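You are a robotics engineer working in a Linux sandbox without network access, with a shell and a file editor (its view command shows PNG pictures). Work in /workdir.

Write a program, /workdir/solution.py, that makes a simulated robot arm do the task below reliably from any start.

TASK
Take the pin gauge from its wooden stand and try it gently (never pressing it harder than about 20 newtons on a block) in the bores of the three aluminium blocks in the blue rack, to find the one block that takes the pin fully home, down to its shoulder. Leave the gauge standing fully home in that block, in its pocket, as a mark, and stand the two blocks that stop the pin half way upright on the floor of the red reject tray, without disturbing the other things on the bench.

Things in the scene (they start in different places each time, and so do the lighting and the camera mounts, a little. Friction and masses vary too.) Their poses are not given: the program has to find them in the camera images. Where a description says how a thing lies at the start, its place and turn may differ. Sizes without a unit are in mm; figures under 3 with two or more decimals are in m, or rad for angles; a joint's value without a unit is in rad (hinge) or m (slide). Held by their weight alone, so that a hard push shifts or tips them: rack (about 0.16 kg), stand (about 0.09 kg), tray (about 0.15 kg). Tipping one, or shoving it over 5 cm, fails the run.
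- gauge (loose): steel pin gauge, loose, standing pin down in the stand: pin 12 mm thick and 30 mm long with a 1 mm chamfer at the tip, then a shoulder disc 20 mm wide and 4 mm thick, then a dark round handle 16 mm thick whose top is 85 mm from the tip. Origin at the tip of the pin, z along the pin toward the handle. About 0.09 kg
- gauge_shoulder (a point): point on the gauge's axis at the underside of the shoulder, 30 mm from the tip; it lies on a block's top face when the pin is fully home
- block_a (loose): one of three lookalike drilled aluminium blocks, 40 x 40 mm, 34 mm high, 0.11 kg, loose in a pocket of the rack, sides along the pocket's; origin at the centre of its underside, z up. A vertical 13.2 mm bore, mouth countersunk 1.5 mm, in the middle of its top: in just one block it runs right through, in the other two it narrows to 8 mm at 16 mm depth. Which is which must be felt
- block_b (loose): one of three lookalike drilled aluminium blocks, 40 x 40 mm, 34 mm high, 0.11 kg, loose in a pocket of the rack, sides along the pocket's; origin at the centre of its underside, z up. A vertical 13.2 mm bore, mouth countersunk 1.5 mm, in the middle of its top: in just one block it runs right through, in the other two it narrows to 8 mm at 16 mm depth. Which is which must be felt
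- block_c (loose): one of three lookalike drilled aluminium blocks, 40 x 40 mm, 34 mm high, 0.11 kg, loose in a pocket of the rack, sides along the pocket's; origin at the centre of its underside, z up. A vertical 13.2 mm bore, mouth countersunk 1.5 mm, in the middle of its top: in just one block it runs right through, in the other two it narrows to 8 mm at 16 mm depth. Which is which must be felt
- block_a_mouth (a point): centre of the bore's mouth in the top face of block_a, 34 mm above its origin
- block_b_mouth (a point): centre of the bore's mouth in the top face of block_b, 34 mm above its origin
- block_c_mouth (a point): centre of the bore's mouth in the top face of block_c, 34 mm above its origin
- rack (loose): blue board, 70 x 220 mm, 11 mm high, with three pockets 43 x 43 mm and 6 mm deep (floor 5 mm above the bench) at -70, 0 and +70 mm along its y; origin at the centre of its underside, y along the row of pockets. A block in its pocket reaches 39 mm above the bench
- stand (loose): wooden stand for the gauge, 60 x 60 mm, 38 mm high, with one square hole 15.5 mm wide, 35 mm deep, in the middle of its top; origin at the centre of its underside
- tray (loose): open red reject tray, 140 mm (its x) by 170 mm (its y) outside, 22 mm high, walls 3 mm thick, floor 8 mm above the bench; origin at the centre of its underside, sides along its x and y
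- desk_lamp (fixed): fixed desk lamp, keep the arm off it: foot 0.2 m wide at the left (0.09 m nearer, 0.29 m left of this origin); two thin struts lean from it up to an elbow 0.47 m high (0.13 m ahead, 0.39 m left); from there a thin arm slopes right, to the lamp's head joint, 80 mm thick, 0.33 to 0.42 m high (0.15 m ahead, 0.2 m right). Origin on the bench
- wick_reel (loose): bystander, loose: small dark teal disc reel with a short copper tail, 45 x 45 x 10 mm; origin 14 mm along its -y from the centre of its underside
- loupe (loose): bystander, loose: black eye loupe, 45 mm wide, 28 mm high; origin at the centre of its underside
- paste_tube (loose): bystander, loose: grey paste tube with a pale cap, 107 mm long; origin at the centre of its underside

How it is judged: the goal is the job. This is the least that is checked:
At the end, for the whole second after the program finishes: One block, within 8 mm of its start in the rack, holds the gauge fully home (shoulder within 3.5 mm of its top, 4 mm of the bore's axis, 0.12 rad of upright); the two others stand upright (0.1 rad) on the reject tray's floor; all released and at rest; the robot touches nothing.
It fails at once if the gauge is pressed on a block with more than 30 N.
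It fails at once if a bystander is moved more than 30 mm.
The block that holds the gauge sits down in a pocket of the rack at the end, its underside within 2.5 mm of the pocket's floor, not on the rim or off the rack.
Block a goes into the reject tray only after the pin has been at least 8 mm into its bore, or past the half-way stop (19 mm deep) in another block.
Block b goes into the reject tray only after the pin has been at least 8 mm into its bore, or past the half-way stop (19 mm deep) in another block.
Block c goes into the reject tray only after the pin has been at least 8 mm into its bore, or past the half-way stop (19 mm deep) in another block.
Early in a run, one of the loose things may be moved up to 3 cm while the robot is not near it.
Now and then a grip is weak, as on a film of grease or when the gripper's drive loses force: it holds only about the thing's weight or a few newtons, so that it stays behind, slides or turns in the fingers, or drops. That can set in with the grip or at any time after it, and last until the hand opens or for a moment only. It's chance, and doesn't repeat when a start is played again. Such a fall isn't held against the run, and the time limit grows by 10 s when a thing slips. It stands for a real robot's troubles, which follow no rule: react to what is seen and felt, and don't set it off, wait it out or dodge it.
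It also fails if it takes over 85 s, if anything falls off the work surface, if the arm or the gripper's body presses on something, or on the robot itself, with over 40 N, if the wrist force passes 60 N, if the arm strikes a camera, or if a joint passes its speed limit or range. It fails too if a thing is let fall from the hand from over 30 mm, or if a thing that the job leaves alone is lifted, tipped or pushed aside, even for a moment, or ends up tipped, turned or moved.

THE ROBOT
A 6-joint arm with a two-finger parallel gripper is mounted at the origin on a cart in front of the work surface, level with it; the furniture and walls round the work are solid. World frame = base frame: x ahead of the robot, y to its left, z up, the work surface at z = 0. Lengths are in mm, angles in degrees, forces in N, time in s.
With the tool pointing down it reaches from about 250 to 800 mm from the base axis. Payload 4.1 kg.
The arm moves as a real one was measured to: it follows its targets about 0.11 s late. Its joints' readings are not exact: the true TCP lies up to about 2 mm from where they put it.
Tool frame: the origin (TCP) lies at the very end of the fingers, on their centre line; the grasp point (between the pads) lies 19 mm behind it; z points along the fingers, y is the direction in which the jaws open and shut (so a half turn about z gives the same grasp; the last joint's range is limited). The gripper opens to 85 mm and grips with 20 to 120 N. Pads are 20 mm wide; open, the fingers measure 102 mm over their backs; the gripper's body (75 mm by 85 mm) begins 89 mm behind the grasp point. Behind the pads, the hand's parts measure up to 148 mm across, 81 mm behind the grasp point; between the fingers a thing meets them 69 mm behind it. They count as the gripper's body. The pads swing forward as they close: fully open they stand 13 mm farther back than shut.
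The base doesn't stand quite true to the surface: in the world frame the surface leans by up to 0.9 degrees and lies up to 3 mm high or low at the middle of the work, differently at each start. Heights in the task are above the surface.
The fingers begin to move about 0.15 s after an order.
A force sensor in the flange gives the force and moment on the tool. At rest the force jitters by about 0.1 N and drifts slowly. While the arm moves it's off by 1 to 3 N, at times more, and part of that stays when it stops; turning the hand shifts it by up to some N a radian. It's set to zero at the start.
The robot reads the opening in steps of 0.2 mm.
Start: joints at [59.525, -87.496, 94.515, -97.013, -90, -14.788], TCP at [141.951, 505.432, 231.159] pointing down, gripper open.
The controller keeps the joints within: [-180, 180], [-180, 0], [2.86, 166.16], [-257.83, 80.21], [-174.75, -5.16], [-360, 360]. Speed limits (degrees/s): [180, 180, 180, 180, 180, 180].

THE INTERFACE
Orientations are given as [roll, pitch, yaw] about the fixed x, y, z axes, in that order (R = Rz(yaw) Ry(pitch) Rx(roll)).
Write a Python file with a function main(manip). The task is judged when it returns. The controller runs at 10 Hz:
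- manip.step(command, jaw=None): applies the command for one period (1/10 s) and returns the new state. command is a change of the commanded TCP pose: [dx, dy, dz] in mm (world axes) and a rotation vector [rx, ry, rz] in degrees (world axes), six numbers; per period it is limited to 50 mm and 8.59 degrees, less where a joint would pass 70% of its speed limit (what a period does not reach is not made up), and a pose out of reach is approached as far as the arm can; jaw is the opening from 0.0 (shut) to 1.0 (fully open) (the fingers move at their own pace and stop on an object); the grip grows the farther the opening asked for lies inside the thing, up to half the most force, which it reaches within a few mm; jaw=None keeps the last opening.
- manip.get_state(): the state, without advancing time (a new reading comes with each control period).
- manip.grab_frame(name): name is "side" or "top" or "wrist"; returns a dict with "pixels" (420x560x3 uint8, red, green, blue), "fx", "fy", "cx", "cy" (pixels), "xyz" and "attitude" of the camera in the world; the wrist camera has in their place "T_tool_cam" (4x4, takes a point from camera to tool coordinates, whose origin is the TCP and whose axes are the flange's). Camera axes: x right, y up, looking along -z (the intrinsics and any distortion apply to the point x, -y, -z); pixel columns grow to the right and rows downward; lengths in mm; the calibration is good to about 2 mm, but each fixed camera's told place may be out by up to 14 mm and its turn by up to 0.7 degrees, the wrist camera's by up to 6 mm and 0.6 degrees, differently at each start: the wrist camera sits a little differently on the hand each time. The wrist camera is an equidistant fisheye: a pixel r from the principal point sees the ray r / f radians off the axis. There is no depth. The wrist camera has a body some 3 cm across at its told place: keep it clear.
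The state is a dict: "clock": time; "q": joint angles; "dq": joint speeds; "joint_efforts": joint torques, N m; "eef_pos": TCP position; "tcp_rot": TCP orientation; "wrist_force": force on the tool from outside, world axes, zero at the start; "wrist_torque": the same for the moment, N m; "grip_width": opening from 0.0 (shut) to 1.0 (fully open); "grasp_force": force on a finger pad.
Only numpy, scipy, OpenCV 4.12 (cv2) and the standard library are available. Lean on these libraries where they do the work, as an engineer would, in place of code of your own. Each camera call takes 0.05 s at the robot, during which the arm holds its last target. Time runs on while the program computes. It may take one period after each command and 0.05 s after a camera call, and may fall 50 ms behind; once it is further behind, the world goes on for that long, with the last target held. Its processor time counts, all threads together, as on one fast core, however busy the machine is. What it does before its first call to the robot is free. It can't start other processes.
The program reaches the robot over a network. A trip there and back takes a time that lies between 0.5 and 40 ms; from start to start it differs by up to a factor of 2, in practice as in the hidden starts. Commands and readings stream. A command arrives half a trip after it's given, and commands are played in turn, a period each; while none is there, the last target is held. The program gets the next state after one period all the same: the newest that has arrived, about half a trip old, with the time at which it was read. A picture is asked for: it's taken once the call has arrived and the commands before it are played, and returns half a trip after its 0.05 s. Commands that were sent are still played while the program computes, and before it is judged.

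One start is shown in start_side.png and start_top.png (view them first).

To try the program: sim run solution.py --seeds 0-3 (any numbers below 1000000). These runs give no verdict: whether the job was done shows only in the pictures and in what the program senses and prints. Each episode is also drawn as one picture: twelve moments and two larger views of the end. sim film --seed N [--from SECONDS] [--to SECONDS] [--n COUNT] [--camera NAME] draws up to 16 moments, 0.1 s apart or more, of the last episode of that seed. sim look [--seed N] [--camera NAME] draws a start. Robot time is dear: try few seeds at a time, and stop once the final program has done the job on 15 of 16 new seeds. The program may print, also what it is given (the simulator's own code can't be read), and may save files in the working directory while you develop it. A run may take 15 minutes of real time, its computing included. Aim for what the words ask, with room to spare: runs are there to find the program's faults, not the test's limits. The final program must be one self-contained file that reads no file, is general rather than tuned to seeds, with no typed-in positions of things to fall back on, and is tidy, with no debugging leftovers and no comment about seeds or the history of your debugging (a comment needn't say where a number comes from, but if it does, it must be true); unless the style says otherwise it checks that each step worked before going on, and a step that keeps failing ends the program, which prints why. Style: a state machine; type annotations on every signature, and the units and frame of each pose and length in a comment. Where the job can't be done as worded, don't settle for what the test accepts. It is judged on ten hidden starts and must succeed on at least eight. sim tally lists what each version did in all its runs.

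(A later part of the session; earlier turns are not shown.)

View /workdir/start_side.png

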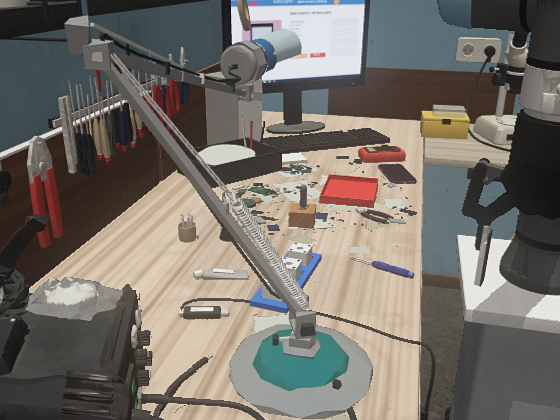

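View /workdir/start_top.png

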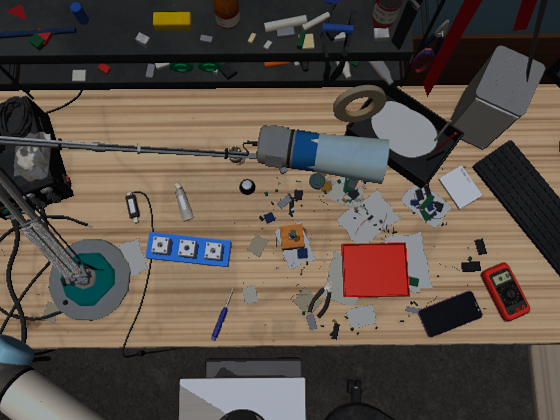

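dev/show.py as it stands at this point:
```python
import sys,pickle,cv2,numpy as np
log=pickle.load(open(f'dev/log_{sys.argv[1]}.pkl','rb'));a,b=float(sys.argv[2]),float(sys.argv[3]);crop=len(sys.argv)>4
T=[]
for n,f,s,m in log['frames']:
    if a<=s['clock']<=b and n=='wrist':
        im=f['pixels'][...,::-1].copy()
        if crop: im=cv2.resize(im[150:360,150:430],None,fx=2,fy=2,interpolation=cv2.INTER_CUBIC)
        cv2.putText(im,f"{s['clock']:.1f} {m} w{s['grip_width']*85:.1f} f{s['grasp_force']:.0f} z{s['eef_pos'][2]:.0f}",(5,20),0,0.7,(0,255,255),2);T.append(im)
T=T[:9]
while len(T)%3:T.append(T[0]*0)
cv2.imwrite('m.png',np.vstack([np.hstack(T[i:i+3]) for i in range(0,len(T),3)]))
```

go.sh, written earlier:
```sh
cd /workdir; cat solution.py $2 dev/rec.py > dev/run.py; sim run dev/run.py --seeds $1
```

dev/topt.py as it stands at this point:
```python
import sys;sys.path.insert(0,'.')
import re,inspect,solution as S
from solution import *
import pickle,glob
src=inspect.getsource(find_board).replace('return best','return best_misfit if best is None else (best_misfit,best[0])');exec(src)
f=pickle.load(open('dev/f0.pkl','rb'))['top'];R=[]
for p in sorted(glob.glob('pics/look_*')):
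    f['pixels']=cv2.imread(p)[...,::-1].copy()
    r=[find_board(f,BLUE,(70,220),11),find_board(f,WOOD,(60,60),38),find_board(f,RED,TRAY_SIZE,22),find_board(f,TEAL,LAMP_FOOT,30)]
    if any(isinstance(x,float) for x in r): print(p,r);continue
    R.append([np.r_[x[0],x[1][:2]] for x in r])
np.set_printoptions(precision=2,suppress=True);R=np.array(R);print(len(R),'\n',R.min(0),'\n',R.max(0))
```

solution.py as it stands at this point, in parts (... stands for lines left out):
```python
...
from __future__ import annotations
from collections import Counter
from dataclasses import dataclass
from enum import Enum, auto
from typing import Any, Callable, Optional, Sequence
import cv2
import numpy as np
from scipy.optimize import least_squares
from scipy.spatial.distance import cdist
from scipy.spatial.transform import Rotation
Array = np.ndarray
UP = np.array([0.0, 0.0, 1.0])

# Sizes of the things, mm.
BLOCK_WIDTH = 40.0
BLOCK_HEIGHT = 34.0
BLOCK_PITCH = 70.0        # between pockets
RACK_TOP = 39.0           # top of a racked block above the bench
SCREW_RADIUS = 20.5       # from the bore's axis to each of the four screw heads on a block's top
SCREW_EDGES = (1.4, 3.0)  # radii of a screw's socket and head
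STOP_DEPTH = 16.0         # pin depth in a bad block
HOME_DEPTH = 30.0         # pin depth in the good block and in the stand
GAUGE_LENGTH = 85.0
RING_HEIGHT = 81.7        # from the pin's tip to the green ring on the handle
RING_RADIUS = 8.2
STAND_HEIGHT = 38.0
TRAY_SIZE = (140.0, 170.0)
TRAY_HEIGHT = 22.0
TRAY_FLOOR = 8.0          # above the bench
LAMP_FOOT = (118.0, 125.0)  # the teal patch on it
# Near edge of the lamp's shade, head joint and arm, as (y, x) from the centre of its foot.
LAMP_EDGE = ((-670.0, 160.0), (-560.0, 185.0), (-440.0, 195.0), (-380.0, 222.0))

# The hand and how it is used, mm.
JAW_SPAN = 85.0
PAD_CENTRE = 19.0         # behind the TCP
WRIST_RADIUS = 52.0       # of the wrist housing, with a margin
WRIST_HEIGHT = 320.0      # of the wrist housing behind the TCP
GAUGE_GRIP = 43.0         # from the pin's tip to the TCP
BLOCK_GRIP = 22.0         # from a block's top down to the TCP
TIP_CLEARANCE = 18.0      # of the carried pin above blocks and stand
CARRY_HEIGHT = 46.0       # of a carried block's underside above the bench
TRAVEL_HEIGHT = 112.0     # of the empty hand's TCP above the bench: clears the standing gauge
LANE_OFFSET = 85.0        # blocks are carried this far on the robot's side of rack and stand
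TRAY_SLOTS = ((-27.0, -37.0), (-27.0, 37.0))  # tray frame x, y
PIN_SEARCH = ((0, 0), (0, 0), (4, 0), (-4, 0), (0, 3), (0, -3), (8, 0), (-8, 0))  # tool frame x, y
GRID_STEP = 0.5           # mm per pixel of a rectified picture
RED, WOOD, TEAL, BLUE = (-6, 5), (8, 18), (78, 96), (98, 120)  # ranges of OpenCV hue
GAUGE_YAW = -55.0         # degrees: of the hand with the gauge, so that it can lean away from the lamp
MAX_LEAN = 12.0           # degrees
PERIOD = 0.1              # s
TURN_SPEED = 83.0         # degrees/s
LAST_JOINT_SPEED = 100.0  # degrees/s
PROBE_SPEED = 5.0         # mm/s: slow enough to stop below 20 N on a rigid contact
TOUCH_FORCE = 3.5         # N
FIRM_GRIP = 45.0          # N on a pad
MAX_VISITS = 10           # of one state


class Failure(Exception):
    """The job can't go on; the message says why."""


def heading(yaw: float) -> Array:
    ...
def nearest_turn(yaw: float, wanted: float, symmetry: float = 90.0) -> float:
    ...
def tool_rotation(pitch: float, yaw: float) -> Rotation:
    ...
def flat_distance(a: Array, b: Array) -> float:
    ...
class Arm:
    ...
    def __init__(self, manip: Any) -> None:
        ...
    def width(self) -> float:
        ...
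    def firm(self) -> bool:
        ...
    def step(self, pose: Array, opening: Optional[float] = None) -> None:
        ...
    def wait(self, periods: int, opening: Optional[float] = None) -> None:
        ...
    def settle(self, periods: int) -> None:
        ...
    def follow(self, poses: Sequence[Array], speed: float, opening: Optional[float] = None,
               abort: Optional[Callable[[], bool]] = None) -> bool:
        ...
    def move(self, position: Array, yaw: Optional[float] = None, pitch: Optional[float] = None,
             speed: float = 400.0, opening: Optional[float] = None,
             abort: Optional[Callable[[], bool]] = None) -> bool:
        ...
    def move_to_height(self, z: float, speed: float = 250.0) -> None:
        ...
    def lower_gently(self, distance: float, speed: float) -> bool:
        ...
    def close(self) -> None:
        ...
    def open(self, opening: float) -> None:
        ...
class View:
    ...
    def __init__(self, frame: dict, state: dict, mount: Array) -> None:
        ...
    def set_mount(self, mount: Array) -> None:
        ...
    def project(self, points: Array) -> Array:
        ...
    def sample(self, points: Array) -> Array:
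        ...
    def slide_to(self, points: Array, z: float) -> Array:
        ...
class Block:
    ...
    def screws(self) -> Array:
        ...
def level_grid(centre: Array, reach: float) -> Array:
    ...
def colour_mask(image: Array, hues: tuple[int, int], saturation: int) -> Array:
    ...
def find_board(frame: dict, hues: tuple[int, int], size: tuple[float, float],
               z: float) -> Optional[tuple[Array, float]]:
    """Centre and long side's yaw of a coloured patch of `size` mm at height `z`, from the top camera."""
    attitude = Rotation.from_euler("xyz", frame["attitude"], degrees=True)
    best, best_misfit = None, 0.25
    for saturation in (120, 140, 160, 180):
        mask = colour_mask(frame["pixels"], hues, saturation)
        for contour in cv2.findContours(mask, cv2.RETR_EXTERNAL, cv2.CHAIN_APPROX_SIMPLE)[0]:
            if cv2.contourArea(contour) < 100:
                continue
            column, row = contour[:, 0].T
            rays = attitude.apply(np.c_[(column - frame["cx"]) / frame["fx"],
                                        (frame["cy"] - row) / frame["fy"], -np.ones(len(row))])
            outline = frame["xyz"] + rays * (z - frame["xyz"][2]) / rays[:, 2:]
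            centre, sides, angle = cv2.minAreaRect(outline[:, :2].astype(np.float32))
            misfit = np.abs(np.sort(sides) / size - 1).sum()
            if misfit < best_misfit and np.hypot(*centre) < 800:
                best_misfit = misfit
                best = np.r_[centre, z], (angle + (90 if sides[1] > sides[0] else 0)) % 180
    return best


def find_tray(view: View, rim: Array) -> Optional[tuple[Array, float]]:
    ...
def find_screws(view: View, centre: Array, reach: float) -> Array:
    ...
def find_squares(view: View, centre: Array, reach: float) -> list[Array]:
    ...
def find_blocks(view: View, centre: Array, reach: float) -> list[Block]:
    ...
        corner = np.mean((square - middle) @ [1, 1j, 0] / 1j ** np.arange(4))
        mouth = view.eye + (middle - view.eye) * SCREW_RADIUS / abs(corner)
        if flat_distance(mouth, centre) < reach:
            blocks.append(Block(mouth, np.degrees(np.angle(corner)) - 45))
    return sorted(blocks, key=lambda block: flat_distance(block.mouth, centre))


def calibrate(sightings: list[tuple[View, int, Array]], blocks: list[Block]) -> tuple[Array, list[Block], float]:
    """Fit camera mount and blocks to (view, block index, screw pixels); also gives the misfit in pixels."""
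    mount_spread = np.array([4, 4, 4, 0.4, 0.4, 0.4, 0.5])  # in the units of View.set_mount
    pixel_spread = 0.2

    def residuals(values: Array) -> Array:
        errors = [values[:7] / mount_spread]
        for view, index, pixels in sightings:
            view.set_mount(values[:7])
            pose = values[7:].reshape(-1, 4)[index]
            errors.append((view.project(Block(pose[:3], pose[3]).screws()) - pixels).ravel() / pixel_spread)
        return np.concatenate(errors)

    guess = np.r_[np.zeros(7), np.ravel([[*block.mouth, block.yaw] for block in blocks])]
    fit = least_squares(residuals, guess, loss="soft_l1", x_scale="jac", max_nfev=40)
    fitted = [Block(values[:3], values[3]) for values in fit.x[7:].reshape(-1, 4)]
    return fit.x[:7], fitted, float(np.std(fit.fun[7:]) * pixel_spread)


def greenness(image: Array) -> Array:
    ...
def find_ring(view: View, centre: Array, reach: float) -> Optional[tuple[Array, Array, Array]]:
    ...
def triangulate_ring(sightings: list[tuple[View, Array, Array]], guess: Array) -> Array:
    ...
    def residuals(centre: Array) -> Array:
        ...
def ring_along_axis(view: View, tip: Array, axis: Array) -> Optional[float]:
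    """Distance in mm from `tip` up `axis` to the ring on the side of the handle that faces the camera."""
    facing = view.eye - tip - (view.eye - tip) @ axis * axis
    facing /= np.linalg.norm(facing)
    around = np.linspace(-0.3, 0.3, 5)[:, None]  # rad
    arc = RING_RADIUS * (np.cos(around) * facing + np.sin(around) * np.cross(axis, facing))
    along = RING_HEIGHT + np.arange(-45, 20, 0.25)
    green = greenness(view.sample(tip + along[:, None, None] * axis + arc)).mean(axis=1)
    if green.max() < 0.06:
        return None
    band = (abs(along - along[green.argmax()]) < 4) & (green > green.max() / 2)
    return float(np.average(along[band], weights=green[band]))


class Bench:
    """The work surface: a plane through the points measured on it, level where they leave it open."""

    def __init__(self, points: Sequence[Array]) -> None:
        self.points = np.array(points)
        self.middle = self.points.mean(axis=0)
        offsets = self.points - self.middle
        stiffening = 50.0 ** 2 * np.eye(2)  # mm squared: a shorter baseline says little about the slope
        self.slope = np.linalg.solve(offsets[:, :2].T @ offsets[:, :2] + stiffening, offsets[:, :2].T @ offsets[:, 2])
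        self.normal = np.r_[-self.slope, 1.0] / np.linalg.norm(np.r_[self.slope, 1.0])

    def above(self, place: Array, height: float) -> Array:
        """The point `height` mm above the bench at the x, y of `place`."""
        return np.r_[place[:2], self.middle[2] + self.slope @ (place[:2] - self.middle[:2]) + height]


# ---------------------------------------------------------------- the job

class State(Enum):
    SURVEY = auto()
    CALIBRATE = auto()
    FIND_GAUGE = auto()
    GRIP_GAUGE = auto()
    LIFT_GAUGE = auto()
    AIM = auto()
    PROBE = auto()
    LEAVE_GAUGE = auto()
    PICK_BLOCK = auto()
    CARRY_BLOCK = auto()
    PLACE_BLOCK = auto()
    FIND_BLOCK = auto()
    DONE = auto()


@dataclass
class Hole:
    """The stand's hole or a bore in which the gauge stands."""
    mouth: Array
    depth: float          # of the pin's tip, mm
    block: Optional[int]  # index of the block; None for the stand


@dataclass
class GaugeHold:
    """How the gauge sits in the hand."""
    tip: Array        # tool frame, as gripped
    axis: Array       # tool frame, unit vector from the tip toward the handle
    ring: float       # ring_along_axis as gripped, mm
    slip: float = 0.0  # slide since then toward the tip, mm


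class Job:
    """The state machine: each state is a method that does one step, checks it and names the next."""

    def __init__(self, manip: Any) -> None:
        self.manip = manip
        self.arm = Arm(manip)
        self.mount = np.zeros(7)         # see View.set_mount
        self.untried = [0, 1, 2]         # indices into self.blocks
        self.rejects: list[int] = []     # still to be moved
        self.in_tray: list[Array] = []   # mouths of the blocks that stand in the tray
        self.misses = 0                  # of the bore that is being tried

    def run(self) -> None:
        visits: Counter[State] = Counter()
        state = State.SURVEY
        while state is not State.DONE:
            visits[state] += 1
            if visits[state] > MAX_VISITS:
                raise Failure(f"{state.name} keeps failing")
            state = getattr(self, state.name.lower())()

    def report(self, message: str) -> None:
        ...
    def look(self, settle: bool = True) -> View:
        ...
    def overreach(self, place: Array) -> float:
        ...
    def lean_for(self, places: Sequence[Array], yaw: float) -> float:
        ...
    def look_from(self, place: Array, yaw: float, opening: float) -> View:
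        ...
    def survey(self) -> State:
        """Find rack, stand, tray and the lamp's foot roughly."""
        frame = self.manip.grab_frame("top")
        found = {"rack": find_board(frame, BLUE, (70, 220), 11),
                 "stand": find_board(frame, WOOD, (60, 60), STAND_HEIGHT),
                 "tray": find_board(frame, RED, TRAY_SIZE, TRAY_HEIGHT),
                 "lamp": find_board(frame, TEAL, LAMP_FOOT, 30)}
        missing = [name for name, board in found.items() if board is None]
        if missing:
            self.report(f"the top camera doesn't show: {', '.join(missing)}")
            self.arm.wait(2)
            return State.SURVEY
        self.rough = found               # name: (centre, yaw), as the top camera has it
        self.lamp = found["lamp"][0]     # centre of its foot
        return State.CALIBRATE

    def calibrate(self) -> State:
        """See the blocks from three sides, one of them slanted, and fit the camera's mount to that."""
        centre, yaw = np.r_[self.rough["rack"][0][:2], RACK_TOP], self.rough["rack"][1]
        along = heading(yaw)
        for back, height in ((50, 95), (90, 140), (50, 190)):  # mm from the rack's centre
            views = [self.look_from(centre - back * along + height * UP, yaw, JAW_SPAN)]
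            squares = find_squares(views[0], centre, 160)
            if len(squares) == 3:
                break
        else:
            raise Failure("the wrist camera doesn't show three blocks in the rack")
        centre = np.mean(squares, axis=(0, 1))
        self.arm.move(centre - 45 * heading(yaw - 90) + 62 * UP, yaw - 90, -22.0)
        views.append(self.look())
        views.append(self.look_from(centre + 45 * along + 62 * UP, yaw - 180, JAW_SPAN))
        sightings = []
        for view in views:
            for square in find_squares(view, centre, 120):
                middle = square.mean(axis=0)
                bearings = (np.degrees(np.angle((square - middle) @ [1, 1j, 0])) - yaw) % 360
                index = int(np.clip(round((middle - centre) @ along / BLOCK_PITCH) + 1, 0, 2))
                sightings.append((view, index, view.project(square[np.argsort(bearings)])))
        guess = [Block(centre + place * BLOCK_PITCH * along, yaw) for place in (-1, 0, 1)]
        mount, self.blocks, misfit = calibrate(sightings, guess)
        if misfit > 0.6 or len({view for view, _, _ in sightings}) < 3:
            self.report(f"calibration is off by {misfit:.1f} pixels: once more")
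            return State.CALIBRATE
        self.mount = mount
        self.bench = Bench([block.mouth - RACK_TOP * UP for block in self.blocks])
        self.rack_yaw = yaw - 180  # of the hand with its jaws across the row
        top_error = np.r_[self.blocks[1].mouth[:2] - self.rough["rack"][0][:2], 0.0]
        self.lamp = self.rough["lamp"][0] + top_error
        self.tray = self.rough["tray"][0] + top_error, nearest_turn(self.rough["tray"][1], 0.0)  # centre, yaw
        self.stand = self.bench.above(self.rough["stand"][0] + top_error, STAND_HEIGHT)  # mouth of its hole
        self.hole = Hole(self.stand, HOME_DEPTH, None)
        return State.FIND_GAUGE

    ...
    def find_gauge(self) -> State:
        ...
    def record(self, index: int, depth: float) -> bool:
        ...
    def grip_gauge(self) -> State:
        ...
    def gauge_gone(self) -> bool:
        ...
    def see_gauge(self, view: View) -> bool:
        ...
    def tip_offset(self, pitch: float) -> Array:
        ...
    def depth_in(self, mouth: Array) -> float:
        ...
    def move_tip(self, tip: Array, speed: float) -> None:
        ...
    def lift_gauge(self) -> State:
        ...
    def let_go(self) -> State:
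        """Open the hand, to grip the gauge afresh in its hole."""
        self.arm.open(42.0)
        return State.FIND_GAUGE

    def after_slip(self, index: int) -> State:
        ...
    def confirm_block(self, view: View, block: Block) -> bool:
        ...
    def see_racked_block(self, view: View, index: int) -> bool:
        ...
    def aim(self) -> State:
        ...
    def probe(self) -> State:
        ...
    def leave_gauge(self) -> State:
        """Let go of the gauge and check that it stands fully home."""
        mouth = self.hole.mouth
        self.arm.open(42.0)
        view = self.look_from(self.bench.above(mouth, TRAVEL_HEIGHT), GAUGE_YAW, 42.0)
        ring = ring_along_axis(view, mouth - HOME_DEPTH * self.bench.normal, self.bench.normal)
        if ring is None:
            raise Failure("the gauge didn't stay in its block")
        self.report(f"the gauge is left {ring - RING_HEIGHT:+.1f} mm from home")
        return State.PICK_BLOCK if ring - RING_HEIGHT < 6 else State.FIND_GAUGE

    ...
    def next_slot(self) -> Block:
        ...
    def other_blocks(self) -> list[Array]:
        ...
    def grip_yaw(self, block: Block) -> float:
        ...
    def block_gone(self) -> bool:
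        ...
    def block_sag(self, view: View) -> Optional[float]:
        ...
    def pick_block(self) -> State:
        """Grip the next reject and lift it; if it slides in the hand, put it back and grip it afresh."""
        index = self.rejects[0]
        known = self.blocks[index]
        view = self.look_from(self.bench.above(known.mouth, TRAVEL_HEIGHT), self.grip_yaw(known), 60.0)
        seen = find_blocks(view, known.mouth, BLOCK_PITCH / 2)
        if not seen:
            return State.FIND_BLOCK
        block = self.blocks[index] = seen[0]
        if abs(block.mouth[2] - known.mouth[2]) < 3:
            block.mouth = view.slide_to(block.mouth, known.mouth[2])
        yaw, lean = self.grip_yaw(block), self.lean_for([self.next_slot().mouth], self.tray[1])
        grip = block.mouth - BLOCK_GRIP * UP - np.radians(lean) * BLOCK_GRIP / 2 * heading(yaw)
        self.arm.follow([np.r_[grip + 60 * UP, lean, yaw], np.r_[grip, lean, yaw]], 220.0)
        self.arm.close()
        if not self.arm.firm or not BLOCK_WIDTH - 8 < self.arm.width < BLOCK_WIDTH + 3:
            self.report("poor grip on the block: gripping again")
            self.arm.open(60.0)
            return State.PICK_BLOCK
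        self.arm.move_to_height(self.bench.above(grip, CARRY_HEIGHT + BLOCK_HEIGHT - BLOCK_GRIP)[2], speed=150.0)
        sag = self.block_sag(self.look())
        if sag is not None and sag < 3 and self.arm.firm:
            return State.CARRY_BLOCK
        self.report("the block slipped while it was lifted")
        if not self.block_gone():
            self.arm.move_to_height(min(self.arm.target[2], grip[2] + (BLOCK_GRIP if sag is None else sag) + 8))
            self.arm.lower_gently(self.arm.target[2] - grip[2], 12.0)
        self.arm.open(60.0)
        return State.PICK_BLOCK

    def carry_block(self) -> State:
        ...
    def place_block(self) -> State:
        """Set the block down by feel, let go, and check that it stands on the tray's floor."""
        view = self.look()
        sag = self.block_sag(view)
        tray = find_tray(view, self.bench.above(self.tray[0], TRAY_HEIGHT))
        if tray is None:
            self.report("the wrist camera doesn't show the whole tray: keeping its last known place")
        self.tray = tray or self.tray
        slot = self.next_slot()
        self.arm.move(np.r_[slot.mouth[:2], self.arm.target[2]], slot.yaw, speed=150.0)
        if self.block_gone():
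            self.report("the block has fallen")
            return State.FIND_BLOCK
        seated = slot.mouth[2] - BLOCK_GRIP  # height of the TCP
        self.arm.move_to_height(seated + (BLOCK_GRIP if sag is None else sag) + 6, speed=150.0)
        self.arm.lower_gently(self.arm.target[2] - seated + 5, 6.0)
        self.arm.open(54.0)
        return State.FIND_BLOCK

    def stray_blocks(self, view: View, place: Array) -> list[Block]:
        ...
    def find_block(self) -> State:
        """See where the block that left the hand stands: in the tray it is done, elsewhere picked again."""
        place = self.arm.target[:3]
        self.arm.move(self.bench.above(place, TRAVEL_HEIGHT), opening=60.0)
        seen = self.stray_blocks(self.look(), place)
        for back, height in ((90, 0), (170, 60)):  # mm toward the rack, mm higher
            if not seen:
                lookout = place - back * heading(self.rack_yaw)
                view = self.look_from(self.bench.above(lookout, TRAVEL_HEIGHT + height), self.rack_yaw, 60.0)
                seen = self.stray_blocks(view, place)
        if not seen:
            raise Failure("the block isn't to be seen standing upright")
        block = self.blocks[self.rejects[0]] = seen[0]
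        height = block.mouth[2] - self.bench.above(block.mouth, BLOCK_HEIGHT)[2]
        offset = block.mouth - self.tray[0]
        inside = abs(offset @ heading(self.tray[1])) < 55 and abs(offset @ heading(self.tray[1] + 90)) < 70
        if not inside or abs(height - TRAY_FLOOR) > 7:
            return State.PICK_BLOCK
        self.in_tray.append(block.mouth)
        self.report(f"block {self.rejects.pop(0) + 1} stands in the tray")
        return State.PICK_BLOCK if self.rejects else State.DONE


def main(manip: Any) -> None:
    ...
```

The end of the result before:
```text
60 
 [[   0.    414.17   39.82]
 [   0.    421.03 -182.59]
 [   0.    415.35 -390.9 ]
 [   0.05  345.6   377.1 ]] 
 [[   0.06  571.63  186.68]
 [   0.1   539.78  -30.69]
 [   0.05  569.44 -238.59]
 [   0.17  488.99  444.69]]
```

```bash
cd /workdir; cat >> dev/topt.py <<'E'
src=inspect.getsource(S.find_board).replace('best = np.r_[centre, z],','best = np.sort(sides),');exec(src);Z=[]
for p in sorted(glob.glob('pics/look_*')):
    f['pixels']=cv2.imread(p)[...,::-1].copy();Z.append(find_board(f,TEAL,LAMP_FOOT,30)[0])
print(np.percentile(Z,[0,50,100],axis=0))
E
python3 dev/topt.py | tail -3; bash dev/go.sh 5 dev/injB.py
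```

```text
[[110.56 123.74]
 [118.16 137.4 ]
 [129.24 140.47]]
seed 5: ran (49.68 s, 0.73 s of it while the program computed)
  peaks (forces smoothed over 0.04 s; joint_speed as a share of its limit): {'wrist_N': 14.07, 'joint_speed': 0.57}
  printed:
     10.2 s  the grip on the gauge gave while it was lifted
     19.7 s  the gauge has slid down in the hand
     25.9 s  the gauge has slipped at block 1
     28.2 s  block 1: the gauge stands 16.3 mm deep
     38.6 s  block 2: the pin goes 30.3 mm deep
     40.2 s  the gauge is left -2.0 mm from home
     44.6 s  the block has fallen
     48.1 s  stopped: the block isn't to be seen standing upright
    survey@0.0 calibrate@0.0 find_gauge@5.9 grip_gauge@8.2 lift_gauge@9.4 find_gauge@13.8 grip_gauge@15.6 lift_gauge@16.8 aim@17.6 probe@19.0 aim@19.7 probe@21.0 find_gauge@26.3 grip_gauge@28.2 lift_gauge@29.4 aim@30.0 probe@30.9 leave_gauge@38.6 pick_block@40.2 carry_block@43.4 find_block@44.6
    log 267243 mount [-3.5 -0.8 -0.9  0.1  0.   0.1 -0.1] lamp [403.4 391.2  30. ] stand [ 500.  -142.1   34.9] minpitch -0.1 tray (array([ 528.2, -346.5,   22. ]), 5.941842555999756)
    low pad force [(9.9, 1.8), (19.4, 9.3), (44.3, 18.8)]
seed 5 drawn, picture: /workdir/pics/film_37_5.png
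1 run
```

```bash
cd /workdir; python3 dev/show.py 267243 43 50
```

View /workdir/m.png

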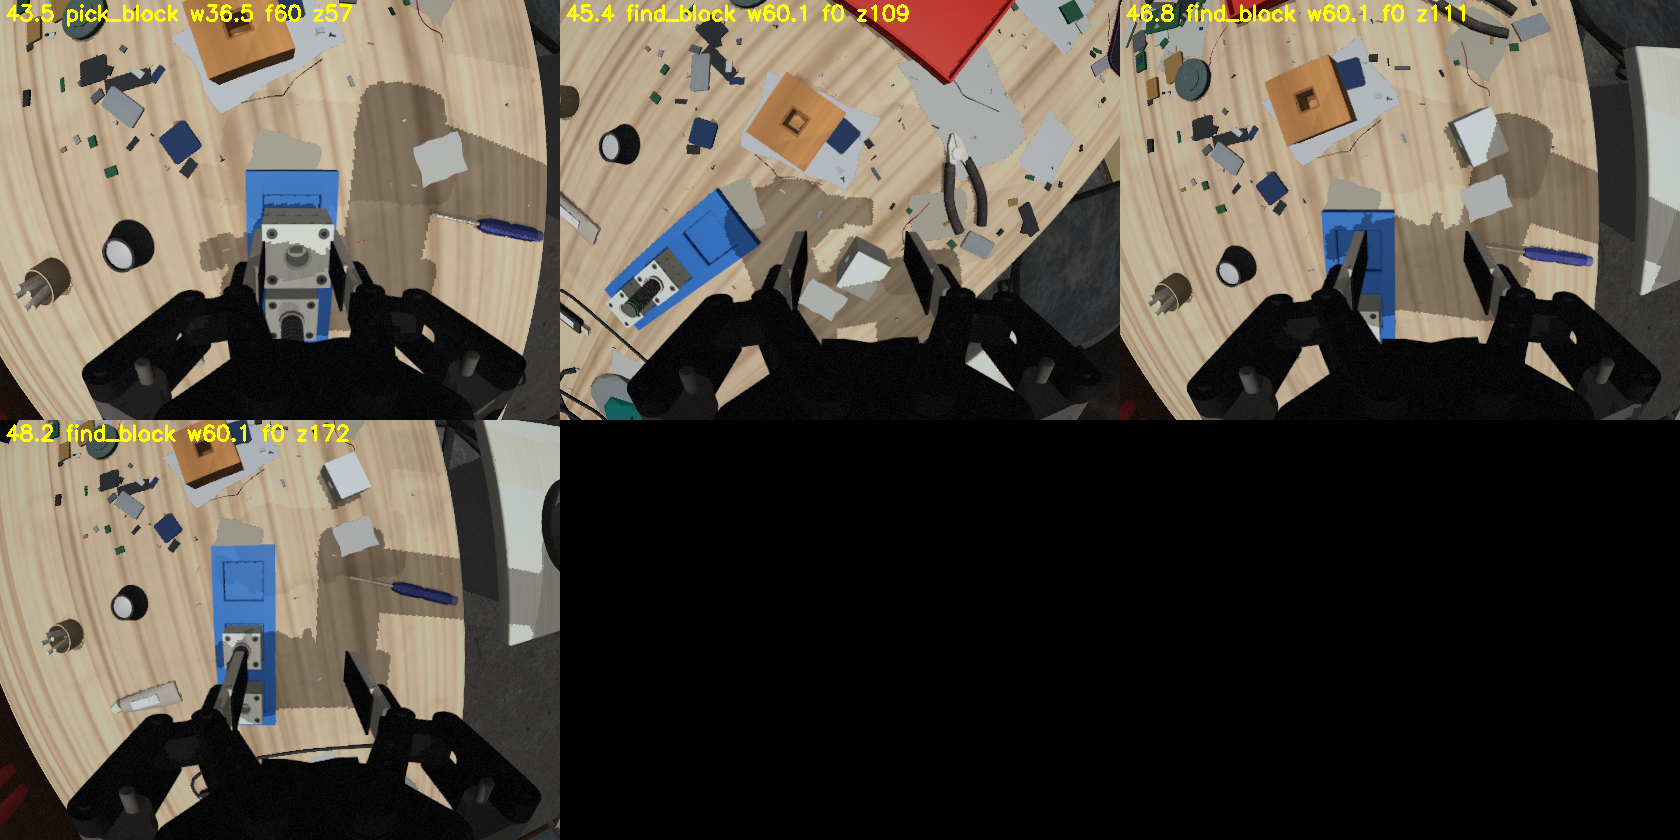

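```bash
cd /workdir; python3 - <<'E'
s=open('solution.py').read()
def rep(a,b):
    global s
    assert s.count(a)==1,(s.count(a),a); s=s.replace(a,b)
rep("(118.0, 125.0)","(118.0, 135.0)")
rep('''names the next."""

    def __init__''','''names the next."""

    rough: dict[str, tuple[Array, float]]  # centre and yaw of each board, as the top camera has them
    lamp: Array                            # centre of its foot
    stand: Array                           # mouth of its hole
    tray: tuple[Array, float]              # centre, and yaw of its x
    blocks: list[Block]                    # in the rack's order, from the robot's right to its left
    rack_yaw: float                        # of the hand with its jaws across the row
    bench: Bench
    hole: Hole                             # where the gauge stood last
    gauge_tip: Array                       # of the standing gauge
    gauge_axis: Array                      # of the standing gauge, unit vector toward the handle
    hold: GaugeHold

    def __init__''')
rep("found               # name: (centre, yaw), as the top camera has it","found")
rep('[0]     # centre of its foot','[0]')
rep("yaw - 180  # of the hand with its jaws across the row","yaw - 180")
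rep(", 0.0)  # centre, yaw",", 0.0)")
rep("STAND_HEIGHT)  # mouth of its hole","STAND_HEIGHT)")
rep("STAND_HEIGHT = 38.0\n","STAND_SIZE = (60.0, 60.0)\nSTAND_HEIGHT = 38.0\n")
rep("RACK_TOP = 39.0 ","RACK_SIZE = (70.0, 220.0)\nRACK_HEIGHT = 11.0\nRACK_TOP = 39.0 ")
rep("BLUE, (70, 220), 11)","BLUE, RACK_SIZE, RACK_HEIGHT)");rep("WOOD, (60, 60)","WOOD, STAND_SIZE")
rep("GAUGE_LENGTH = 85.0\n","")
rep("LAMP_FOOT = (118.0, 135.0)  # the teal patch on it\n","LAMP_FOOT = (118.0, 135.0)  # the teal patch on it\nLAMP_FOOT_HEIGHT = 30.0\n");rep("LAMP_FOOT, 30)","LAMP_FOOT, LAMP_FOOT_HEIGHT)")
rep("JAW_SPAN = 85.0\n","JAW_SPAN = 85.0\nGAUGE_OPENING = 42.0\nBLOCK_OPENING = 60.0\nTRAY_OPENING = 54.0       # leaves room for the neighbouring block\n")
s=s.replace(", 42.0)",", GAUGE_OPENING)").replace("open(42.0)","open(GAUGE_OPENING)").replace("open(60.0)","open(BLOCK_OPENING)").replace("opening=60.0","opening=BLOCK_OPENING").replace("(known), 60.0)","(known), BLOCK_OPENING)").replace("rack_yaw, 60.0)","rack_yaw, BLOCK_OPENING)").replace("open(54.0)","open(TRAY_OPENING)")
rep("def calibrate(sightings","def fit_mount(sightings");rep("= calibrate(sightings","= fit_mount(sightings")
rep("MAX_VISITS = 10 ","MAX_VISITS = 12 ")
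open('solution.py','w').write(s)
E
awk 'length>120{print FILENAME": "FNR}' solution.py; sed -n '1,95p;370,800p' solution.py
```

```text
"""Sort three drilled blocks with a pin gauge.

The top camera finds rack, stand and tray roughly. The wrist camera is calibrated on the screw heads
of the blocks and then guides every grasp and insertion. The wrist force tells how deep the pin goes.

Lengths are in mm, angles in degrees, forces in N. Positions are in the world (base) frame unless a
comment says tool frame. A hand pose is [x, y, z, pitch, yaw] of the TCP with roll 180: at pitch 0
the fingers point down, and the wrist camera sits on the side that the yaw points to.
"""
from __future__ import annotations

from collections import Counter
from dataclasses import dataclass
from enum import Enum, auto
from typing import Any, Callable, Optional, Sequence

import cv2
import numpy as np
from scipy.optimize import least_squares
from scipy.spatial.distance import cdist
from scipy.spatial.transform import Rotation

Array = np.ndarray
UP = np.array([0.0, 0.0, 1.0])

# Sizes of the things, mm.
BLOCK_WIDTH = 40.0
BLOCK_HEIGHT = 34.0
BLOCK_PITCH = 70.0        # between pockets
RACK_SIZE = (70.0, 220.0)
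RACK_HEIGHT = 11.0
RACK_TOP = 39.0           # top of a racked block above the bench
SCREW_RADIUS = 20.5       # from the bore's axis to each of the four screw heads on a block's top
SCREW_EDGES = (1.4, 3.0)  # radii of a screw's socket and head
STOP_DEPTH = 16.0         # pin depth in a bad block
HOME_DEPTH = 30.0         # pin depth in the good block and in the stand
RING_HEIGHT = 81.7        # from the pin's tip to the green ring on the handle
RING_RADIUS = 8.2
STAND_SIZE = (60.0, 60.0)
STAND_HEIGHT = 38.0
TRAY_SIZE = (140.0, 170.0)
TRAY_HEIGHT = 22.0
TRAY_FLOOR = 8.0          # above the bench
LAMP_FOOT = (118.0, 135.0)  # the teal patch on it
LAMP_FOOT_HEIGHT = 30.0
# Near edge of the lamp's shade, head joint and arm, as (y, x) from the centre of its foot.
LAMP_EDGE = ((-670.0, 160.0), (-560.0, 185.0), (-440.0, 195.0), (-380.0, 222.0))

# The hand and how it is used, mm.
JAW_SPAN = 85.0
GAUGE_OPENING = 42.0
BLOCK_OPENING = 60.0
TRAY_OPENING = 54.0       # leaves room for the neighbouring block
PAD_CENTRE = 19.0         # behind the TCP
WRIST_RADIUS = 52.0       # of the wrist housing, with a margin
WRIST_HEIGHT = 320.0      # of the wrist housing behind the TCP
GAUGE_GRIP = 43.0         # from the pin's tip to the TCP
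BLOCK_GRIP = 22.0         # from a block's top down to the TCP
TIP_CLEARANCE = 18.0      # of the carried pin above blocks and stand
CARRY_HEIGHT = 46.0       # of a carried block's underside above the bench
TRAVEL_HEIGHT = 112.0     # of the empty hand's TCP above the bench: clears the standing gauge
LANE_OFFSET = 85.0        # blocks are carried this far on the robot's side of rack and stand
TRAY_SLOTS = ((-27.0, -37.0), (-27.0, 37.0))  # tray frame x, y
PIN_SEARCH = ((0, 0), (0, 0), (4, 0), (-4, 0), (0, 3), (0, -3), (8, 0), (-8, 0))  # tool frame x, y

GRID_STEP = 0.5           # mm per pixel of a rectified picture
RED, WOOD, TEAL, BLUE = (-6, 5), (8, 18), (78, 96), (98, 120)  # ranges of OpenCV hue

GAUGE_YAW = -55.0         # degrees: of the hand with the gauge, so that it can lean away from the lamp
MAX_LEAN = 12.0           # degrees
PERIOD = 0.1              # s
TURN_SPEED = 83.0         # degrees/s
LAST_JOINT_SPEED = 100.0  # degrees/s
PROBE_SPEED = 5.0         # mm/s: slow enough to stop below 20 N on a rigid contact
TOUCH_FORCE = 3.5         # N
FIRM_GRIP = 45.0          # N on a pad
MAX_VISITS = 12           # of one state


class Failure(Exception):
    """The job can't go on; the message says why."""


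def heading(yaw: float) -> Array:
    """Horizontal unit vector at `yaw` degrees from the world's x."""
    return np.array([np.cos(np.radians(yaw)), np.sin(np.radians(yaw)), 0.0])


def nearest_turn(yaw: float, wanted: float, symmetry: float = 90.0) -> float:
    """The angle equal to `yaw` up to `symmetry` that is nearest to `wanted` (all in degrees)."""
    return wanted + (yaw - wanted + symmetry / 2) % symmetry - symmetry / 2


def tool_rotation(pitch: float, yaw: float) -> Rotation:
    """Rotation from the tool frame to the world frame."""
    return fit.x[:7], fitted, float(np.std(fit.fun[7:]) * pixel_spread)


def greenness(image: Array) -> Array:
    """How green each pixel is, from 0 to 0.3, nearly alike in light and shadow."""
    red, green, blue = cv2.split(image.astype(np.float32))
    return np.clip((green - np.maximum(red, blue)) / (green + 20), 0, 0.3)


def find_ring(view: View, centre: Array, reach: float) -> Optional[tuple[Array, Array, Array]]:
    """The standing gauge's ring as it appears on the level of `centre`: centre, points, their weights."""
    grid = level_grid(centre, reach + 12)
    green = greenness(view.sample(grid))
    radius = np.hypot(*np.mgrid[-24:25, -24:25]) * GRID_STEP
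    on_ring = abs(radius - RING_RADIUS) < 0.7
    off_ring = (abs(radius - RING_RADIUS) > 1.8) & (radius < 12)
    score = cv2.filter2D(green, -1, on_ring / on_ring.sum() - 2 * off_ring / off_ring.sum())
    if score.max() < 0.025:
        return None
    found = grid[np.unravel_index(score.argmax(), score.shape)]
    near = (abs(np.linalg.norm(grid - found, axis=2) - RING_RADIUS) < 2) & (green > 0.05)
    return found, grid[near], green[near] / green[near].sum()


def triangulate_ring(sightings: list[tuple[View, Array, Array]], guess: Array) -> Array:
    """Centre of the level ring that best fits each (view, points, weights)."""
    def residuals(centre: Array) -> Array:
        return np.concatenate([
            (np.linalg.norm(view.slide_to(points, centre[2]) - centre, axis=1) - RING_RADIUS) * np.sqrt(weights)
            for view, points, weights in sightings])

    return least_squares(residuals, guess).x


def ring_along_axis(view: View, tip: Array, axis: Array) -> Optional[float]:
    """Distance in mm from `tip` up `axis` to the ring on the side of the handle that faces the camera."""
    facing = view.eye - tip - (view.eye - tip) @ axis * axis
    facing /= np.linalg.norm(facing)
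    around = np.linspace(-0.3, 0.3, 5)[:, None]  # rad
    arc = RING_RADIUS * (np.cos(around) * facing + np.sin(around) * np.cross(axis, facing))
    along = RING_HEIGHT + np.arange(-45, 20, 0.25)
    green = greenness(view.sample(tip + along[:, None, None] * axis + arc)).mean(axis=1)
    if green.max() < 0.06:
        return None
    band = (abs(along - along[green.argmax()]) < 4) & (green > green.max() / 2)
    return float(np.average(along[band], weights=green[band]))


class Bench:
    """The work surface: a plane through the points measured on it, level where they leave it open."""

    def __init__(self, points: Sequence[Array]) -> None:
        self.points = np.array(points)
        self.middle = self.points.mean(axis=0)
        offsets = self.points - self.middle
        stiffening = 50.0 ** 2 * np.eye(2)  # mm squared: a shorter baseline says little about the slope
        self.slope = np.linalg.solve(offsets[:, :2].T @ offsets[:, :2] + stiffening, offsets[:, :2].T @ offsets[:, 2])
        self.normal = np.r_[-self.slope, 1.0] / np.linalg.norm(np.r_[self.slope, 1.0])

    def above(self, place: Array, height: float) -> Array:
        """The point `height` mm above the bench at the x, y of `place`."""
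        return np.r_[place[:2], self.middle[2] + self.slope @ (place[:2] - self.middle[:2]) + height]


# ---------------------------------------------------------------- the job

class State(Enum):
    SURVEY = auto()
    CALIBRATE = auto()
    FIND_GAUGE = auto()
    GRIP_GAUGE = auto()
    LIFT_GAUGE = auto()
    AIM = auto()
    PROBE = auto()
    LEAVE_GAUGE = auto()
    PICK_BLOCK = auto()
    CARRY_BLOCK = auto()
    PLACE_BLOCK = auto()
    FIND_BLOCK = auto()
    DONE = auto()


@dataclass
class Hole:
    """The stand's hole or a bore in which the gauge stands."""
    mouth: Array
    depth: float          # of the pin's tip, mm
    block: Optional[int]  # index of the block; None for the stand


@dataclass
class GaugeHold:
    """How the gauge sits in the hand."""
    tip: Array        # tool frame, as gripped
    axis: Array       # tool frame, unit vector from the tip toward the handle
    ring: float       # ring_along_axis as gripped, mm
    slip: float = 0.0  # slide since then toward the tip, mm


class Job:
    """The state machine: each state is a method that does one step, checks it and names the next."""

    rough: dict[str, tuple[Array, float]]  # centre and yaw of each board, as the top camera has them
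    lamp: Array                            # centre of its foot
    stand: Array                           # mouth of its hole
    tray: tuple[Array, float]              # centre, and yaw of its x
    blocks: list[Block]                    # in the rack's order, from the robot's right to its left
    rack_yaw: float                        # of the hand with its jaws across the row
    bench: Bench
    hole: Hole                             # where the gauge stood last
    gauge_tip: Array                       # of the standing gauge
    gauge_axis: Array                      # of the standing gauge, unit vector toward the handle
    hold: GaugeHold

    def __init__(self, manip: Any) -> None:
        self.manip = manip
        self.arm = Arm(manip)
        self.mount = np.zeros(7)         # see View.set_mount
        self.untried = [0, 1, 2]         # indices into self.blocks
        self.rejects: list[int] = []     # still to be moved
        self.in_tray: list[Array] = []   # mouths of the blocks that stand in the tray
        self.misses = 0                  # of the bore that is being tried

    def run(self) -> None:
        visits: Counter[State] = Counter()
        state = State.SURVEY
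        while state is not State.DONE:
            visits[state] += 1
            if visits[state] > MAX_VISITS:
                raise Failure(f"{state.name} keeps failing")
            state = getattr(self, state.name.lower())()

    def report(self, message: str) -> None:
        print(f"{self.arm.state['clock']:5.1f} s  {message}")

    def look(self, settle: bool = True) -> View:
        """Wrist picture; a look at what the hand holds doesn't need the arm to settle."""
        if settle:
            self.arm.settle(3)
        frame = self.manip.grab_frame("wrist")
        return View(frame, self.manip.get_state(), self.mount)

    def overreach(self, place: Array) -> float:
        """By how many mm the wrist would come too near the lamp, with the hand upright over `place`."""
        edge = self.lamp[0] + np.interp(place[1] - self.lamp[1], *np.transpose(LAMP_EDGE))
        return max(0.0, place[0] + WRIST_RADIUS - edge)

    def lean_for(self, places: Sequence[Array], yaw: float) -> float:
        """Pitch in degrees that keeps the wrist off the lamp over all `places`, with the hand at `yaw`."""
        overreach = max(self.overreach(place) for place in places)
        return -min(MAX_LEAN, np.degrees(overreach / (WRIST_HEIGHT * heading(yaw)[0])))

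    def look_from(self, place: Array, yaw: float, opening: float) -> View:
        """Take the empty hand up to `place`, or as near as the lamp allows, and look down."""
        if self.arm.target[2] < place[2] - 8:
            self.arm.move_to_height(place[2])
        goal = np.r_[place[0] - self.overreach(place), place[1:], 0.0, yaw]
        midway = (self.arm.target + goal) / 2
        midway[0] -= self.overreach(midway + np.r_[10, 0, 0, 0, 0])
        self.arm.follow([midway, goal], 400.0, opening)
        return self.look()

    # ---- finding things

    def survey(self) -> State:
        """Find rack, stand, tray and the lamp's foot roughly."""
        frame = self.manip.grab_frame("top")
        found = {"rack": find_board(frame, BLUE, RACK_SIZE, RACK_HEIGHT),
                 "stand": find_board(frame, WOOD, STAND_SIZE, STAND_HEIGHT),
                 "tray": find_board(frame, RED, TRAY_SIZE, TRAY_HEIGHT),
                 "lamp": find_board(frame, TEAL, LAMP_FOOT, LAMP_FOOT_HEIGHT)}
        missing = [name for name, board in found.items() if board is None]
        if missing:
            self.report(f"the top camera doesn't show: {', '.join(missing)}")
            self.arm.wait(2)
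            return State.SURVEY
        self.rough = found
        self.lamp = found["lamp"][0]
        return State.CALIBRATE

    def calibrate(self) -> State:
        """See the blocks from three sides, one of them slanted, and fit the camera's mount to that."""
        centre, yaw = np.r_[self.rough["rack"][0][:2], RACK_TOP], self.rough["rack"][1]
        along = heading(yaw)
        for back, height in ((50, 95), (90, 140), (50, 190)):  # mm from the rack's centre
            views = [self.look_from(centre - back * along + height * UP, yaw, JAW_SPAN)]
            squares = find_squares(views[0], centre, 160)
            if len(squares) == 3:
                break
        else:
            raise Failure("the wrist camera doesn't show three blocks in the rack")
        centre = np.mean(squares, axis=(0, 1))
        self.arm.move(centre - 45 * heading(yaw - 90) + 62 * UP, yaw - 90, -22.0)
        views.append(self.look())
        views.append(self.look_from(centre + 45 * along + 62 * UP, yaw - 180, JAW_SPAN))
        sightings = []
        for view in views:
            for square in find_squares(view, centre, 120):
                middle = square.mean(axis=0)
                bearings = (np.degrees(np.angle((square - middle) @ [1, 1j, 0])) - yaw) % 360
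                index = int(np.clip(round((middle - centre) @ along / BLOCK_PITCH) + 1, 0, 2))
                sightings.append((view, index, view.project(square[np.argsort(bearings)])))
        guess = [Block(centre + place * BLOCK_PITCH * along, yaw) for place in (-1, 0, 1)]
        mount, self.blocks, misfit = fit_mount(sightings, guess)
        if misfit > 0.6 or len({view for view, _, _ in sightings}) < 3:
            self.report(f"calibration is off by {misfit:.1f} pixels: once more")
            return State.CALIBRATE
        self.mount = mount
        self.bench = Bench([block.mouth - RACK_TOP * UP for block in self.blocks])
        self.rack_yaw = yaw - 180
        top_error = np.r_[self.blocks[1].mouth[:2] - self.rough["rack"][0][:2], 0.0]
        self.lamp = self.rough["lamp"][0] + top_error
        self.tray = self.rough["tray"][0] + top_error, nearest_turn(self.rough["tray"][1], 0.0)
        self.stand = self.bench.above(self.rough["stand"][0] + top_error, STAND_HEIGHT)
        self.hole = Hole(self.stand, HOME_DEPTH, None)
        return State.FIND_GAUGE

    # ---- the gauge

    def find_gauge(self) -> State:
        """Triangulate the ring of the gauge in its hole, from above and from the side."""
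        hole = self.hole
        ring = hole.mouth + (RING_HEIGHT - hole.depth) * UP
        sightings = []
        for back, reach in ((75, 65), (0, 15)):  # mm
            view = self.look_from(ring - back * heading(GAUGE_YAW) + 20 * UP, GAUGE_YAW, GAUGE_OPENING)
            seen = find_ring(view, ring, reach)
            if seen is None:
                raise Failure("the gauge doesn't stand where it was last")
            ring = seen[0]
            sightings.append((view, *seen[1:]))
        ring = triangulate_ring(sightings, ring)
        if hole.block is None:
            foot = ring - (RING_HEIGHT - HOME_DEPTH + STAND_HEIGHT) * UP
            self.bench = Bench([*self.bench.points, foot])
            self.gauge_axis = self.bench.normal
            self.stand = hole.mouth = ring - (RING_HEIGHT - HOME_DEPTH) * self.gauge_axis
        else:
            depth = hole.mouth[2] + RING_HEIGHT - ring[2]
            self.report(f"block {hole.block + 1}: the gauge stands {depth:.1f} mm deep")
            if flat_distance(ring, hole.mouth) > 10 or depth < STOP_DEPTH / 2:
                raise Failure("the gauge has fallen and doesn't stand in the bore")
            if self.record(hole.block, depth):
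                return State.LEAVE_GAUGE
            ring = sightings[0][0].slide_to(ring, hole.mouth[2] - STOP_DEPTH + RING_HEIGHT)
            axis = ring - hole.mouth + STOP_DEPTH * self.bench.normal
            self.gauge_axis = axis / np.linalg.norm(axis)
        self.gauge_tip = ring - RING_HEIGHT * self.gauge_axis
        return State.GRIP_GAUGE

    def record(self, index: int, depth: float) -> bool:
        """Note that the pin rests `depth` mm deep in a block. True if that is fully home."""
        home = depth > (STOP_DEPTH + HOME_DEPTH) / 2
        self.hole = Hole(self.blocks[index].mouth, HOME_DEPTH if home else STOP_DEPTH, index)
        self.misses = 0
        if home:
            self.rejects = [other for other in range(3) if other != index]
        else:
            self.untried = [other for other in self.untried if other != index]
            if not self.untried:
                raise Failure("no block takes the pin fully home")
        return home

    def grip_gauge(self) -> State:
        """Grip the handle and note how the gauge sits in the hand."""
        lean = self.lean_for([self.gauge_tip, *(block.mouth for block in self.blocks)], GAUGE_YAW)
        grip = self.gauge_tip + (GAUGE_GRIP + PAD_CENTRE) * self.gauge_axis
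        grip += tool_rotation(lean, GAUGE_YAW).apply([0, 0, PAD_CENTRE])
        self.arm.follow([np.r_[grip[:2], self.arm.target[2], lean, GAUGE_YAW], np.r_[grip, lean, GAUGE_YAW]], 150.0)
        self.arm.close()
        view = self.look(settle=False)
        in_grip_plane = np.array([1.0, 0.0, 1.0])  # the pads centre the gauge in the tool's y
        tip = (self.gauge_tip - view.tcp) @ view.tool_rot * in_grip_plane
        axis = self.gauge_axis @ view.tool_rot * in_grip_plane
        ring = ring_along_axis(view, view.tcp + view.tool_rot @ tip, view.tool_rot @ axis)
        if ring is None or abs(ring - RING_HEIGHT) > 4 or not 8 < self.arm.width < 19:
            self.report("the gauge isn't gripped as planned")
            return self.let_go()
        if not self.arm.firm:
            self.report("weak grip on the gauge: gripping again")
            self.arm.open(30.0)
            return State.GRIP_GAUGE
        self.hold = GaugeHold(tip, axis, ring)
        return State.LIFT_GAUGE

    def gauge_gone(self) -> bool:
        return self.arm.width < 7

    def see_gauge(self, view: View) -> bool:
        """Measure how far the gauge has slid in the hand. False if it is no longer there."""
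        hold = self.hold
        ring = ring_along_axis(view, view.tcp + view.tool_rot @ hold.tip, view.tool_rot @ hold.axis)
        if ring is None or self.gauge_gone():
            return False
        hold.slip = hold.ring - ring
        return True

    def tip_offset(self, pitch: float) -> Array:
        """From the TCP to the held pin's tip, with the hand at `pitch`."""
        return tool_rotation(pitch, GAUGE_YAW).apply(self.hold.tip - self.hold.slip * self.hold.axis)

    def depth_in(self, mouth: Array) -> float:
        """How far the held pin's tip is below `mouth`, mm."""
        return mouth[2] - self.arm.target[2] - self.tip_offset(self.arm.target[3])[2]

    def move_tip(self, tip: Array, speed: float) -> None:
        """Bring the pin's tip to a point, with the gauge square to the bench; stop if it is lost."""
        pitch = np.degrees(self.bench.normal @ heading(GAUGE_YAW) - np.arcsin(self.hold.axis[0]))
        self.arm.move(tip - self.tip_offset(pitch), pitch=pitch, speed=speed, abort=self.gauge_gone)

    def lift_gauge(self) -> State:
        """Draw the pin out of its hole; if it slides in the hand, put it back and grip it afresh."""
        mouth = self.hole.mouth
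        self.arm.move_to_height(self.arm.target[2] + self.depth_in(mouth) + TIP_CLEARANCE, speed=120.0)
        held = self.see_gauge(self.look(settle=False))
        if held and abs(self.hold.slip) < 2.5 and self.arm.firm:
            return State.AIM
        self.report("the grip on the gauge gave while it was lifted")
        if held:
            speed = 12.0 if self.hole.block is None else PROBE_SPEED
            self.arm.move_to_height(self.arm.target[2] + min(0.0, self.depth_in(mouth) + 2))
            self.arm.lower_gently(self.hole.depth - self.depth_in(mouth), speed)
        return self.let_go()

    def let_go(self) -> State:
        """Open the hand, to grip the gauge afresh in its hole."""
        self.arm.open(GAUGE_OPENING)
        return State.FIND_GAUGE

    def after_slip(self, index: int) -> State:
        """Let go of a gauge that has slipped or fallen at a block, to see how it stands in the bore."""
        self.report(f"the gauge has slipped at block {index + 1}")
        self.hole = Hole(self.blocks[index].mouth, (STOP_DEPTH + HOME_DEPTH) / 2, index)
        return self.let_go()

    def confirm_block(self, view: View, block: Block) -> bool:
        """Refine a block's place by the screws that the held gauge leaves in view. False if they're amiss."""
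        expected = block.screws()
        misses = [screw - expected[cdist([screw], expected).argmin()] for screw in find_screws(view, block.mouth, 30)]
        misses = [miss for miss in misses if np.linalg.norm(miss) < 2.5]
        if len(misses) < 2:
            return False
        block.mouth = block.mouth + np.median(misses, axis=0)
        return True

    def see_racked_block(self, view: View, index: int) -> bool:
        """Update a block's place; if the rack has been moved, the other blocks follow."""
        known = self.blocks[index]
        seen = find_blocks(view, known.mouth, BLOCK_PITCH / 2)
        if not seen:
            return False
        mouth = view.slide_to(seen[0].mouth, known.mouth[2])
        yaw = nearest_turn(seen[0].yaw, known.yaw)
        if flat_distance(mouth, known.mouth) > 5:
            self.report("the rack has moved")
            turn = Rotation.from_euler("z", yaw - known.yaw, degrees=True)
            self.blocks = [Block(mouth + turn.apply(block.mouth - known.mouth), block.yaw + yaw - known.yaw)
                           for block in self.blocks]
        self.blocks[index] = Block(mouth, yaw)
        return True

    def aim(self) -> State:
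        """Carry the gauge over the next bore and measure the block afresh, from further back if need be."""
        index = self.untried[0]
        block = self.blocks[index]
        for back in (0, 35, 70):  # mm
            if self.depth_in(block.mouth) > 3 - TIP_CLEARANCE:
                self.arm.move_to_height(self.arm.target[2] + self.depth_in(block.mouth) + TIP_CLEARANCE, speed=120.0)
            self.move_tip(block.mouth - back * heading(GAUGE_YAW) + TIP_CLEARANCE * UP, 300.0)
            view = self.look()
            if not self.see_gauge(view):
                return self.after_slip(index)
            if self.see_racked_block(view, index) or (self.misses == 0 and self.confirm_block(view, block)):
                return State.PROBE
        raise Failure(f"block {index + 1} isn't to be seen in the rack")

    def probe(self) -> State:
        """Feel how deep the pin goes into the block."""
        index = self.untried[0]
        mouth = self.blocks[index].mouth
        aim = mouth + tool_rotation(0.0, GAUGE_YAW).apply([*PIN_SEARCH[self.misses], 0])
        for height in (12.0, 2.5):  # mm above the mouth
            self.move_tip(aim + height * UP, 120.0)
            if not self.see_gauge(self.look(settle=False)):
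                return self.after_slip(index)
            if self.depth_in(mouth) > 4 - height:
                self.report("the gauge has slid down in the hand")
                return State.AIM
        slip_before = self.hold.slip
        touched = self.arm.lower_gently(HOME_DEPTH + 4 - self.depth_in(mouth), PROBE_SPEED)
        held = self.see_gauge(self.look(settle=False))
        depth = self.depth_in(mouth)
        sound = self.arm.firm and max(abs(slip_before), abs(self.hold.slip)) < 2
        if not held or (not sound and depth > STOP_DEPTH - 5):
            return self.after_slip(index)
        self.report(f"block {index + 1}: the pin goes {depth:.1f} mm deep")
        if depth > HOME_DEPTH - 4 or (touched and abs(depth - STOP_DEPTH) < 4):
            return State.LEAVE_GAUGE if self.record(index, depth) else State.LIFT_GAUGE
        self.misses += 1
        if self.misses == len(PIN_SEARCH):
            raise Failure(f"the pin doesn't enter block {index + 1}")
        return State.AIM

    def leave_gauge(self) -> State:
        """Let go of the gauge and check that it stands fully home."""
        mouth = self.hole.mouth
        self.arm.open(GAUGE_OPENING)
        view = self.look_from(self.bench.above(mouth, TRAVEL_HEIGHT), GAUGE_YAW, GAUGE_OPENING)
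        ring = ring_along_axis(view, mouth - HOME_DEPTH * self.bench.normal, self.bench.normal)
        if ring is None:
            raise Failure("the gauge didn't stay in its block")
        self.report(f"the gauge is left {ring - RING_HEIGHT:+.1f} mm from home")
        return State.PICK_BLOCK if ring - RING_HEIGHT < 6 else State.FIND_GAUGE

    # ---- the rejects

    def next_slot(self) -> Block:
        """Where the next reject is to stand in the tray."""
        centre, yaw = self.tray
        slots = [centre + x * heading(yaw) + y * heading(yaw + 90) for x, y in TRAY_SLOTS]
        slot = max(slots, key=lambda place: min((flat_distance(place, mouth) for mouth in self.in_tray), default=0))
        return Block(self.bench.above(slot, TRAY_FLOOR + BLOCK_HEIGHT), yaw)

    def other_blocks(self) -> list[Array]:
        """Mouths of the blocks other than the reject that is being moved."""
        return [self.hole.mouth, *self.in_tray, *(self.blocks[index].mouth for index in self.rejects[1:])]

    def grip_yaw(self, block: Block) -> float:
        """Hand yaw for a block: jaws across the row, unless a finger would land on something."""
        yaw = nearest_turn(block.yaw, self.rack_yaw)
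        fingers = [block.mouth + side * 35 * heading(yaw + 90) for side in (-1, 1)]
```

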